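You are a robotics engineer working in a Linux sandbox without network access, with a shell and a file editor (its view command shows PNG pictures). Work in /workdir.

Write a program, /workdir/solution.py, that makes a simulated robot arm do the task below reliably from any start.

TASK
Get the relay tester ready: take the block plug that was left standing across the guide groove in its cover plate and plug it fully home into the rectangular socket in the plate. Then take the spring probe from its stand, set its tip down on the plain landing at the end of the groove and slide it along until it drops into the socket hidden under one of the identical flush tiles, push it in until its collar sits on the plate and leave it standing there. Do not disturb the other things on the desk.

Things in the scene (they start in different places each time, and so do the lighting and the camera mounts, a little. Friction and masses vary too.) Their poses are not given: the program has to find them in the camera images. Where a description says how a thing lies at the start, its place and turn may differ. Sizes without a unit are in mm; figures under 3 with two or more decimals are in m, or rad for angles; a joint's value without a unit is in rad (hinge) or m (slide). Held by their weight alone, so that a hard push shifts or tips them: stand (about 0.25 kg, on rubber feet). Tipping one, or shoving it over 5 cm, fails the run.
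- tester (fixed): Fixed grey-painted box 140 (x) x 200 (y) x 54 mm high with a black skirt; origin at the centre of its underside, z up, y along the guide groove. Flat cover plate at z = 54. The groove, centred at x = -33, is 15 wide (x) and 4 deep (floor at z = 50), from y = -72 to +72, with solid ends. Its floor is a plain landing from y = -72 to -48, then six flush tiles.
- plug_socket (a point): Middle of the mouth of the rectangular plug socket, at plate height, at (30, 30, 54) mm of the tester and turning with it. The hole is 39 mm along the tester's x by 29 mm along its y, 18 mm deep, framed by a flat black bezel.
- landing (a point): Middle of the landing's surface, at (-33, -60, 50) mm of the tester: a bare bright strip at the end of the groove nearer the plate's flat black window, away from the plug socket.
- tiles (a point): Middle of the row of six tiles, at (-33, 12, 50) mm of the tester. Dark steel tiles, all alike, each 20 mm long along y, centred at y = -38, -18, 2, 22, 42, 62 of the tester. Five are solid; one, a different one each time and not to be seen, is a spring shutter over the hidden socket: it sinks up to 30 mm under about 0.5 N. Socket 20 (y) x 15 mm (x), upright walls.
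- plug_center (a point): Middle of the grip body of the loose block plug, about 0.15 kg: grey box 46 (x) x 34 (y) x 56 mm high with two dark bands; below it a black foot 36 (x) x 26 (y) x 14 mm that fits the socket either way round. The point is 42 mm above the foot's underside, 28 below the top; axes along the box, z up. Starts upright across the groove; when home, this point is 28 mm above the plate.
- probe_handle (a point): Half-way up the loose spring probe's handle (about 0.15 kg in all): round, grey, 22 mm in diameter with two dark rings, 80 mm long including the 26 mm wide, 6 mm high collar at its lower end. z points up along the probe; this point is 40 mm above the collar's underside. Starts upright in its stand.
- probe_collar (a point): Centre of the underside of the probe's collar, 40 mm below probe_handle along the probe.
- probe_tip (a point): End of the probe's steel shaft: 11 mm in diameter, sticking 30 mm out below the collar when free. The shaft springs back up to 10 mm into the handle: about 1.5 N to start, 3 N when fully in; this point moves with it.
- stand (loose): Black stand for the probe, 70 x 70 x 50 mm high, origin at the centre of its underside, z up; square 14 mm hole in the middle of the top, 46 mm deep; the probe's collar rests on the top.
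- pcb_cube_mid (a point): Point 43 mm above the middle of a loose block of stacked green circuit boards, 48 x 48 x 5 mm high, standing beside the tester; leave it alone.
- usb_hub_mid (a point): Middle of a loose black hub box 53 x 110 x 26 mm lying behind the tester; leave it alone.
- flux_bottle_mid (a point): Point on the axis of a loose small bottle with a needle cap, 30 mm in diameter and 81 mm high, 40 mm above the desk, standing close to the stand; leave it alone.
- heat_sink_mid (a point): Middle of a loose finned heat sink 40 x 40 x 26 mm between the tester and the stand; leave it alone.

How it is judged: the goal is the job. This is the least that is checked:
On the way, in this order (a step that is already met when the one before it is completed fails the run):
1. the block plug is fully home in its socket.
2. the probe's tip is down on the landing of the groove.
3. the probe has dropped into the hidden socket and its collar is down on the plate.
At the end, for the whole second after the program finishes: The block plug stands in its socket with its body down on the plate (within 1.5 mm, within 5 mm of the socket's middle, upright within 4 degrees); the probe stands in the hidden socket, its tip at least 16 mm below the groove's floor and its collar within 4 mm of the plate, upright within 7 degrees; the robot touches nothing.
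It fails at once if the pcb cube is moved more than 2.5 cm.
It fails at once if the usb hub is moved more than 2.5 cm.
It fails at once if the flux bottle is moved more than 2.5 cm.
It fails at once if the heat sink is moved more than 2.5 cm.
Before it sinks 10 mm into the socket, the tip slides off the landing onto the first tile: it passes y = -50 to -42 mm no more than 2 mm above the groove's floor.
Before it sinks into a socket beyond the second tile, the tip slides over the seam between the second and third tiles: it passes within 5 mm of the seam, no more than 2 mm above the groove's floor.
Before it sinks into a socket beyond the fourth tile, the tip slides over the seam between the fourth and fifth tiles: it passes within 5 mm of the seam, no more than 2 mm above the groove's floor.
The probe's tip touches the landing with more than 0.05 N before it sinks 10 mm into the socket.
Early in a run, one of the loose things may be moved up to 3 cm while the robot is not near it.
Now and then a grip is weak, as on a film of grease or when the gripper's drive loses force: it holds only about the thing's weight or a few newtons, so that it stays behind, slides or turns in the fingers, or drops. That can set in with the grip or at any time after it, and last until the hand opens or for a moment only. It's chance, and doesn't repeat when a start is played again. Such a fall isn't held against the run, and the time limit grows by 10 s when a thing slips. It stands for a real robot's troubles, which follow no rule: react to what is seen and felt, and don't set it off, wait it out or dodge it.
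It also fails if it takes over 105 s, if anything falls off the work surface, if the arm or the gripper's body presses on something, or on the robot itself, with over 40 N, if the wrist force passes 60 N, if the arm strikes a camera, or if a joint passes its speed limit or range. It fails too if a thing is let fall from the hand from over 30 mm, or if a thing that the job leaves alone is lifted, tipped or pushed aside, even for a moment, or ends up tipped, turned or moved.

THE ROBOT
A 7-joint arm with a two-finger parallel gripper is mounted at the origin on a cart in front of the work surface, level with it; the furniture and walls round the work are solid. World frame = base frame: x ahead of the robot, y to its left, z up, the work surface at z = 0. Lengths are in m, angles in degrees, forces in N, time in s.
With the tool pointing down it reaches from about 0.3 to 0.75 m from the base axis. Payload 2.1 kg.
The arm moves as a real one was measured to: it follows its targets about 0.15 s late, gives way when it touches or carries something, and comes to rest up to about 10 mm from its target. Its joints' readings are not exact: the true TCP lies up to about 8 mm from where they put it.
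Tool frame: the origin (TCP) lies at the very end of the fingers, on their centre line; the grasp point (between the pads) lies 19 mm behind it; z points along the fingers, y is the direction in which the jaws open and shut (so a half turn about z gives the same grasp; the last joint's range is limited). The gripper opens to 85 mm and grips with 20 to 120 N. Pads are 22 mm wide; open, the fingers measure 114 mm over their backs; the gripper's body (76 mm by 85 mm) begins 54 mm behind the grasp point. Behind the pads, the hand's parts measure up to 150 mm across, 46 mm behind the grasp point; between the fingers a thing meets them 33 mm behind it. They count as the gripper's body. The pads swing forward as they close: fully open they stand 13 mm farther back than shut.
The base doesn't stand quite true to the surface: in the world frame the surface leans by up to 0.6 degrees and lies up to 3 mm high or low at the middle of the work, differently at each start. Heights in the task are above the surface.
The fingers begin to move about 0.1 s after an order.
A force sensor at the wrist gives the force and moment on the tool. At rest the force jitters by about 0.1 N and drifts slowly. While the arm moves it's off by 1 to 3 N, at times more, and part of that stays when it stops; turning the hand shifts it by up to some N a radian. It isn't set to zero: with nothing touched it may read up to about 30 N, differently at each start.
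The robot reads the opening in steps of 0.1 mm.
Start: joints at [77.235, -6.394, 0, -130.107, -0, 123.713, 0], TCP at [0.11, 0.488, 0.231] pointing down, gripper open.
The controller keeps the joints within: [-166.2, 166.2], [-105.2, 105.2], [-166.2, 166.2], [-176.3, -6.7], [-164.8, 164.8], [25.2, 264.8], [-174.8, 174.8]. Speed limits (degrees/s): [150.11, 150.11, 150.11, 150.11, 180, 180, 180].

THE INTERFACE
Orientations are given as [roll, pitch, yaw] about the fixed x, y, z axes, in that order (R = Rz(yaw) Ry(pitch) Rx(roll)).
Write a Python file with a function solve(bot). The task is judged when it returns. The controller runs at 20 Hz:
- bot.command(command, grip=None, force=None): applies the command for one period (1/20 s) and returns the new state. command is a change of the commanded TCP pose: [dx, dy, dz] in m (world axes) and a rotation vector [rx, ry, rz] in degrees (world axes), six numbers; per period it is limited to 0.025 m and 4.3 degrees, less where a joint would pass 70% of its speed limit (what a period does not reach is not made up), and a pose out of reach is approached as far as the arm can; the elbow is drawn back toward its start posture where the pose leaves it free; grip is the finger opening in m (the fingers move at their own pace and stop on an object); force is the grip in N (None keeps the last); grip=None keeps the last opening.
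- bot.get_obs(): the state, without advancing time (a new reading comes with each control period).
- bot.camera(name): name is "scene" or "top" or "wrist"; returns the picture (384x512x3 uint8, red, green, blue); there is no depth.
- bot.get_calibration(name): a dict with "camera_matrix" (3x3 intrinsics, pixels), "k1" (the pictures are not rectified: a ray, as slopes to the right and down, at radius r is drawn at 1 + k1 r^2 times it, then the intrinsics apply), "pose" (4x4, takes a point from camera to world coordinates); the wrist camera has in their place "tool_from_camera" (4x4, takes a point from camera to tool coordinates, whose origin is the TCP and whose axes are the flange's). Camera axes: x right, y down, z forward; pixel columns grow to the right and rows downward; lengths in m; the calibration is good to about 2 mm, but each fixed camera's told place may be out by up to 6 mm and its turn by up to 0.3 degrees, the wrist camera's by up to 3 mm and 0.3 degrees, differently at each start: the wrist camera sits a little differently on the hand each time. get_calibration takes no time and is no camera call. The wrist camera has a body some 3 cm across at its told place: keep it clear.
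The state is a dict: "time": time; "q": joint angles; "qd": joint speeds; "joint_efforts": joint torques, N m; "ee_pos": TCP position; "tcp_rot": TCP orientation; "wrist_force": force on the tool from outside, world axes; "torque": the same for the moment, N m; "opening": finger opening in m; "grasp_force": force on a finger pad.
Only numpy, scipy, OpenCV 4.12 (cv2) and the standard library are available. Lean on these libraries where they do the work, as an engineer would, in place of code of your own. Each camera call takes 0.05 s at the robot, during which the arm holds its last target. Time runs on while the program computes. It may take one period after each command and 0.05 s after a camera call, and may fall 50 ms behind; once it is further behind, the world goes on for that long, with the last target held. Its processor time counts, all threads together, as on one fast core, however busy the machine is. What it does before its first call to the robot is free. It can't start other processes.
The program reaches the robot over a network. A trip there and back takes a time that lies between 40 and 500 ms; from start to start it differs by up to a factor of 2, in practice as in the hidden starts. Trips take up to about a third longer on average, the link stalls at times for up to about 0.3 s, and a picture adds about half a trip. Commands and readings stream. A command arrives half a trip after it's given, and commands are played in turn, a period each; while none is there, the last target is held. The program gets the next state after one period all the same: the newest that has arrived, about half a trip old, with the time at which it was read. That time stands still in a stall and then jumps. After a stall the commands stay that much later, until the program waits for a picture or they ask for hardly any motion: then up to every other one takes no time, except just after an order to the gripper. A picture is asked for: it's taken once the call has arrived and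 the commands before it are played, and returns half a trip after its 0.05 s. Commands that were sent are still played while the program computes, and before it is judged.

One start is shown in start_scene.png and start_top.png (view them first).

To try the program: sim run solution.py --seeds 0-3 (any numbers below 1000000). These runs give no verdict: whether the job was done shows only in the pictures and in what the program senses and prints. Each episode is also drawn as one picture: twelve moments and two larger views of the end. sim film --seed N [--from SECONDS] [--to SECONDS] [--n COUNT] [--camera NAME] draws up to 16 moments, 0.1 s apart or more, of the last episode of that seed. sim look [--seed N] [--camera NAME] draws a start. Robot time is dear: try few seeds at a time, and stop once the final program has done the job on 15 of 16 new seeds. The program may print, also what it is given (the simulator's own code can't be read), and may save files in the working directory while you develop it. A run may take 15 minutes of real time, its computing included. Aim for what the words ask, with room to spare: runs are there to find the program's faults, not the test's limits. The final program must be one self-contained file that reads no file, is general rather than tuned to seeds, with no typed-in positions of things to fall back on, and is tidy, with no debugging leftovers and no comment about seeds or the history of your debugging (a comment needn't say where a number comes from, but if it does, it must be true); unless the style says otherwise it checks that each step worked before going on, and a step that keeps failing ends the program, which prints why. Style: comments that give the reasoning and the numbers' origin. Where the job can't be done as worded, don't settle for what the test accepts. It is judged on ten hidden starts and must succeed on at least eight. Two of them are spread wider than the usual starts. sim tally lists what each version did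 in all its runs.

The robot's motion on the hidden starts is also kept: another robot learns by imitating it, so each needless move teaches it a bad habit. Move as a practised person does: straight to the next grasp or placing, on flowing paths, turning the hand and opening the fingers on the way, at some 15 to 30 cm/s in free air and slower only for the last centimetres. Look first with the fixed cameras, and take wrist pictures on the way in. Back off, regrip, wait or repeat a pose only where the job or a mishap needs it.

View /workdir/start_scene.png

View /workdir/start_top.png

```bash
cd /workdir; ls -la; sim --help; sim run --help; sim film --help; sim look --help; nproc; python3 -V
```

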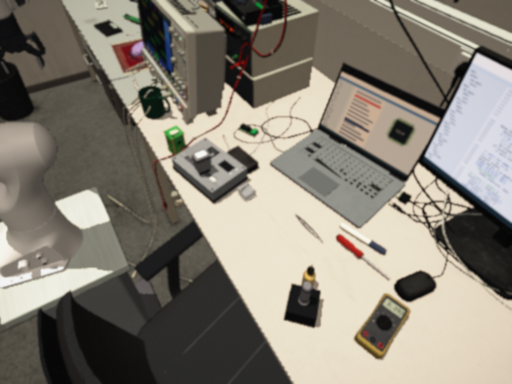

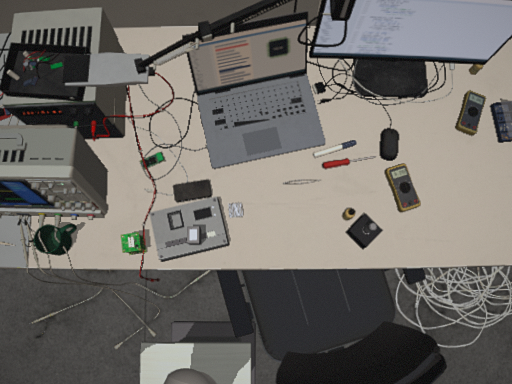

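```text
total 580
drwxr-xr-x  3 agent agent   4096 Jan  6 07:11 .
drwxr-xr-x 23 root  root    4096 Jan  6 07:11 ..
drwxr-xr-x  2 agent agent   4096 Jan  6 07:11 pics
-rw-r--r--  1 agent agent 263631 Jan  1  1970 start_scene.png
-rw-r--r--  1 agent agent 313369 Jan  1  1970 start_top.png
usage: sim [-h] {run,look,film,tally} ...

positional arguments:
  {run,look,film,tally}

options:
  -h, --help            show this help message and exit
usage: sim run [-h] [--seeds SEEDS] [--film] program

positional arguments:
  program

options:
  -h, --help     show this help message and exit
  --seeds SEEDS
  --film
usage: sim film [-h] [--seed SEED] [--from START] [--to STOP] [--n N]
                [--camera CAMERA]

options:
  -h, --help       show this help message and exit
  --seed SEED
  --from START
  --to STOP
  --n N
  --camera CAMERA
usage: sim look [-h] [--seed SEED] [--camera CAMERA]

options:
  -h, --help       show this help message and exit
  --seed SEED
  --camera CAMERA
4
Python 3.13.15
```

```bash
cd /workdir; mkdir -p d; cat > p0.py <<'E'
import numpy as np, cv2, pickle, time, os
def solve(bot):
    o=bot.get_obs()
    tag=str(len([f for f in os.listdir('d') if f.startswith('s_')]))
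    D={'o':o}
    for n in ('scene','top','wrist'):
        D[n]=bot.camera(n); D[n+'_c']=bot.get_calibration(n)
        print(n,D[n+'_c'],bot.get_obs()['time'])
    print(o)
    pickle.dump(D,open('d/s_%d.pkl'%(int(abs(o['wrist_force'][0])*1e5)),'wb'))
E
sim run p0.py --seeds 0; ls d pics; for s in 1 2 3 4 5 6 7 8; do sim look --seed $s --camera top; done; sim tally
```

```text
seed 0: ran (2.65 s)
  peaks (forces smoothed over 0.04 s; joint_speed as a share of its limit): {'wrist_N': 0.04, 'joint_speed': 0.0}
  printed:
    scene {'camera_matrix': array([[354.80904099,   0.        , 253.21515448],
           [  0.        , 354.80904099, 188.89980633],
           [  0.        ,   0.        ,   1.        ]]), 'k1': 0.031854951631365265, 'pose': array([[ 0.85312814, -0.41079219,  0.32159315,  0.19861595],
           [-0.52106697, -0.6405516 ,  0.564077  , -0.73695985],
           [-0.02572142, -0.64880153, -0.76052283,  0.83758214],
           [ 0.        ,  0.        ,  0.        ,  1.        ]])} 0.3333
    top {'camera_matrix': array([[471.26894738,   0.        , 250.32458728],
           [  0.        , 471.26894738, 197.99863114],
           [  0.        ,   0.        ,   1.        ]]), 'k1': -0.1293996730212288, 'pose': array([[ 0.00259744, -0.98464736,  0.17453604,  0.31482473],
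           [-0.99999133, -0.00198954,  0.00365782, -0.15593483],
           [-0.00325442, -0.17454403, -0.98464399,  1.38166913],
           [ 0.        ,  0.        ,  0.        ,  1.        ]])} 0.7667
    wrist {'camera_matrix': array([[282.41746142,   0.        , 254.83171717],
           [  0.        , 282.41746142, 191.77137828],
           [  0.        ,   0.        ,   1.        ]]), 'k1': -0.015395581361575778, 'tool_from_camera': array([[ 1.23880899e-03,  9.49869827e-01,  3.12643211e-01,
            -8.18736621e-02],
           [-9.99998865e-01,  9.08756922e-04,  1.20139120e-03,
             5.94776113e-03],
           [ 8.57048569e-04, -3.12644344e-01,  9.49869875e-01,
            -1.43014051e-01],
           [ 0.00000000e+00,  0.00000000e+00,  0.00000000e+00,
             1.00000000e+00]])} 1.2
    {'time': 0.0, 'q': array([ 7.72333200e+01, -6.44012427e+00,  2.68399482e-03, -1.30165282e+02,
           -1.99993947e-06,  1.23702869e+02,  2.63499143e-03]), 'qd': array([-0.10218699, -0.04175441, -0.0813286 , -0.01095649,  0.03873361,
            0.14253474,  0.04600981]), 'joint_efforts': array([-5.70220392e-02, -2.68671594e+01, -1.32036029e-01,  2.28883300e+01,
            6.57499468e-01,  2.41683038e+00, -1.17359656e-02]), 'ee_pos': array([0.11038186, 0.48726154, 0.2312409 ]), 'tcp_rot': array([1.79999696e+02, 2.22888128e-02, 7.72333531e+01]), 'wrist_force': array([  3.76388222,   7.31843508, -12.26375294]), 'torque': array([ 0.19490075, -0.24003886, -0.08546458]), 'grasp_force': 0.0, 'opening': 0.085386}
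1 run
d:
s_376388.pkl

pics:
picture: /workdir/pics/look_1.png
picture: /workdir/pics/look_2.png
picture: /workdir/pics/look_3.png
picture: /workdir/pics/look_4.png
picture: /workdir/pics/look_5.png
picture: /workdir/pics/look_6.png
picture: /workdir/pics/look_7.png
picture: /workdir/pics/look_8.png
version 1, p0.py: 1 runs, on seeds 0; peak wrist force 0 N, highest fall 0 mm, largest shift of a thing to be left alone 0 mm
The program as it stands hasn't run.
```

```bash
cd /workdir; python3 -c "
import cv2,numpy as np,pickle
ims=[cv2.imread(f'pics/look_{i}.png') for i in range(1,9)]
print(ims[0].shape)
cv2.imwrite('m.png',np.vstack([np.hstack(ims[i:i+2]) for i in (0,2,4,6)]))
D=pickle.load(open('d/s_376388.pkl','rb'))
t=D['top'][170:290,100:420,::-1];s=D['scene'][110:340,140:380,::-1]
cv2.imwrite('m2.png',np.vstack([cv2.resize(t,None,fx=4,fy=4,interpolation=cv2.INTER_CUBIC),np.hstack([cv2.resize(s,(768,736),interpolation=cv2.INTER_CUBIC),np.vstack([D['wrist'][:,:,::-1],D['top'][:352,:,::-1]])])]))
"
```

View /workdir/m.png

View /workdir/m2.png

```text
(384, 512, 3)
```

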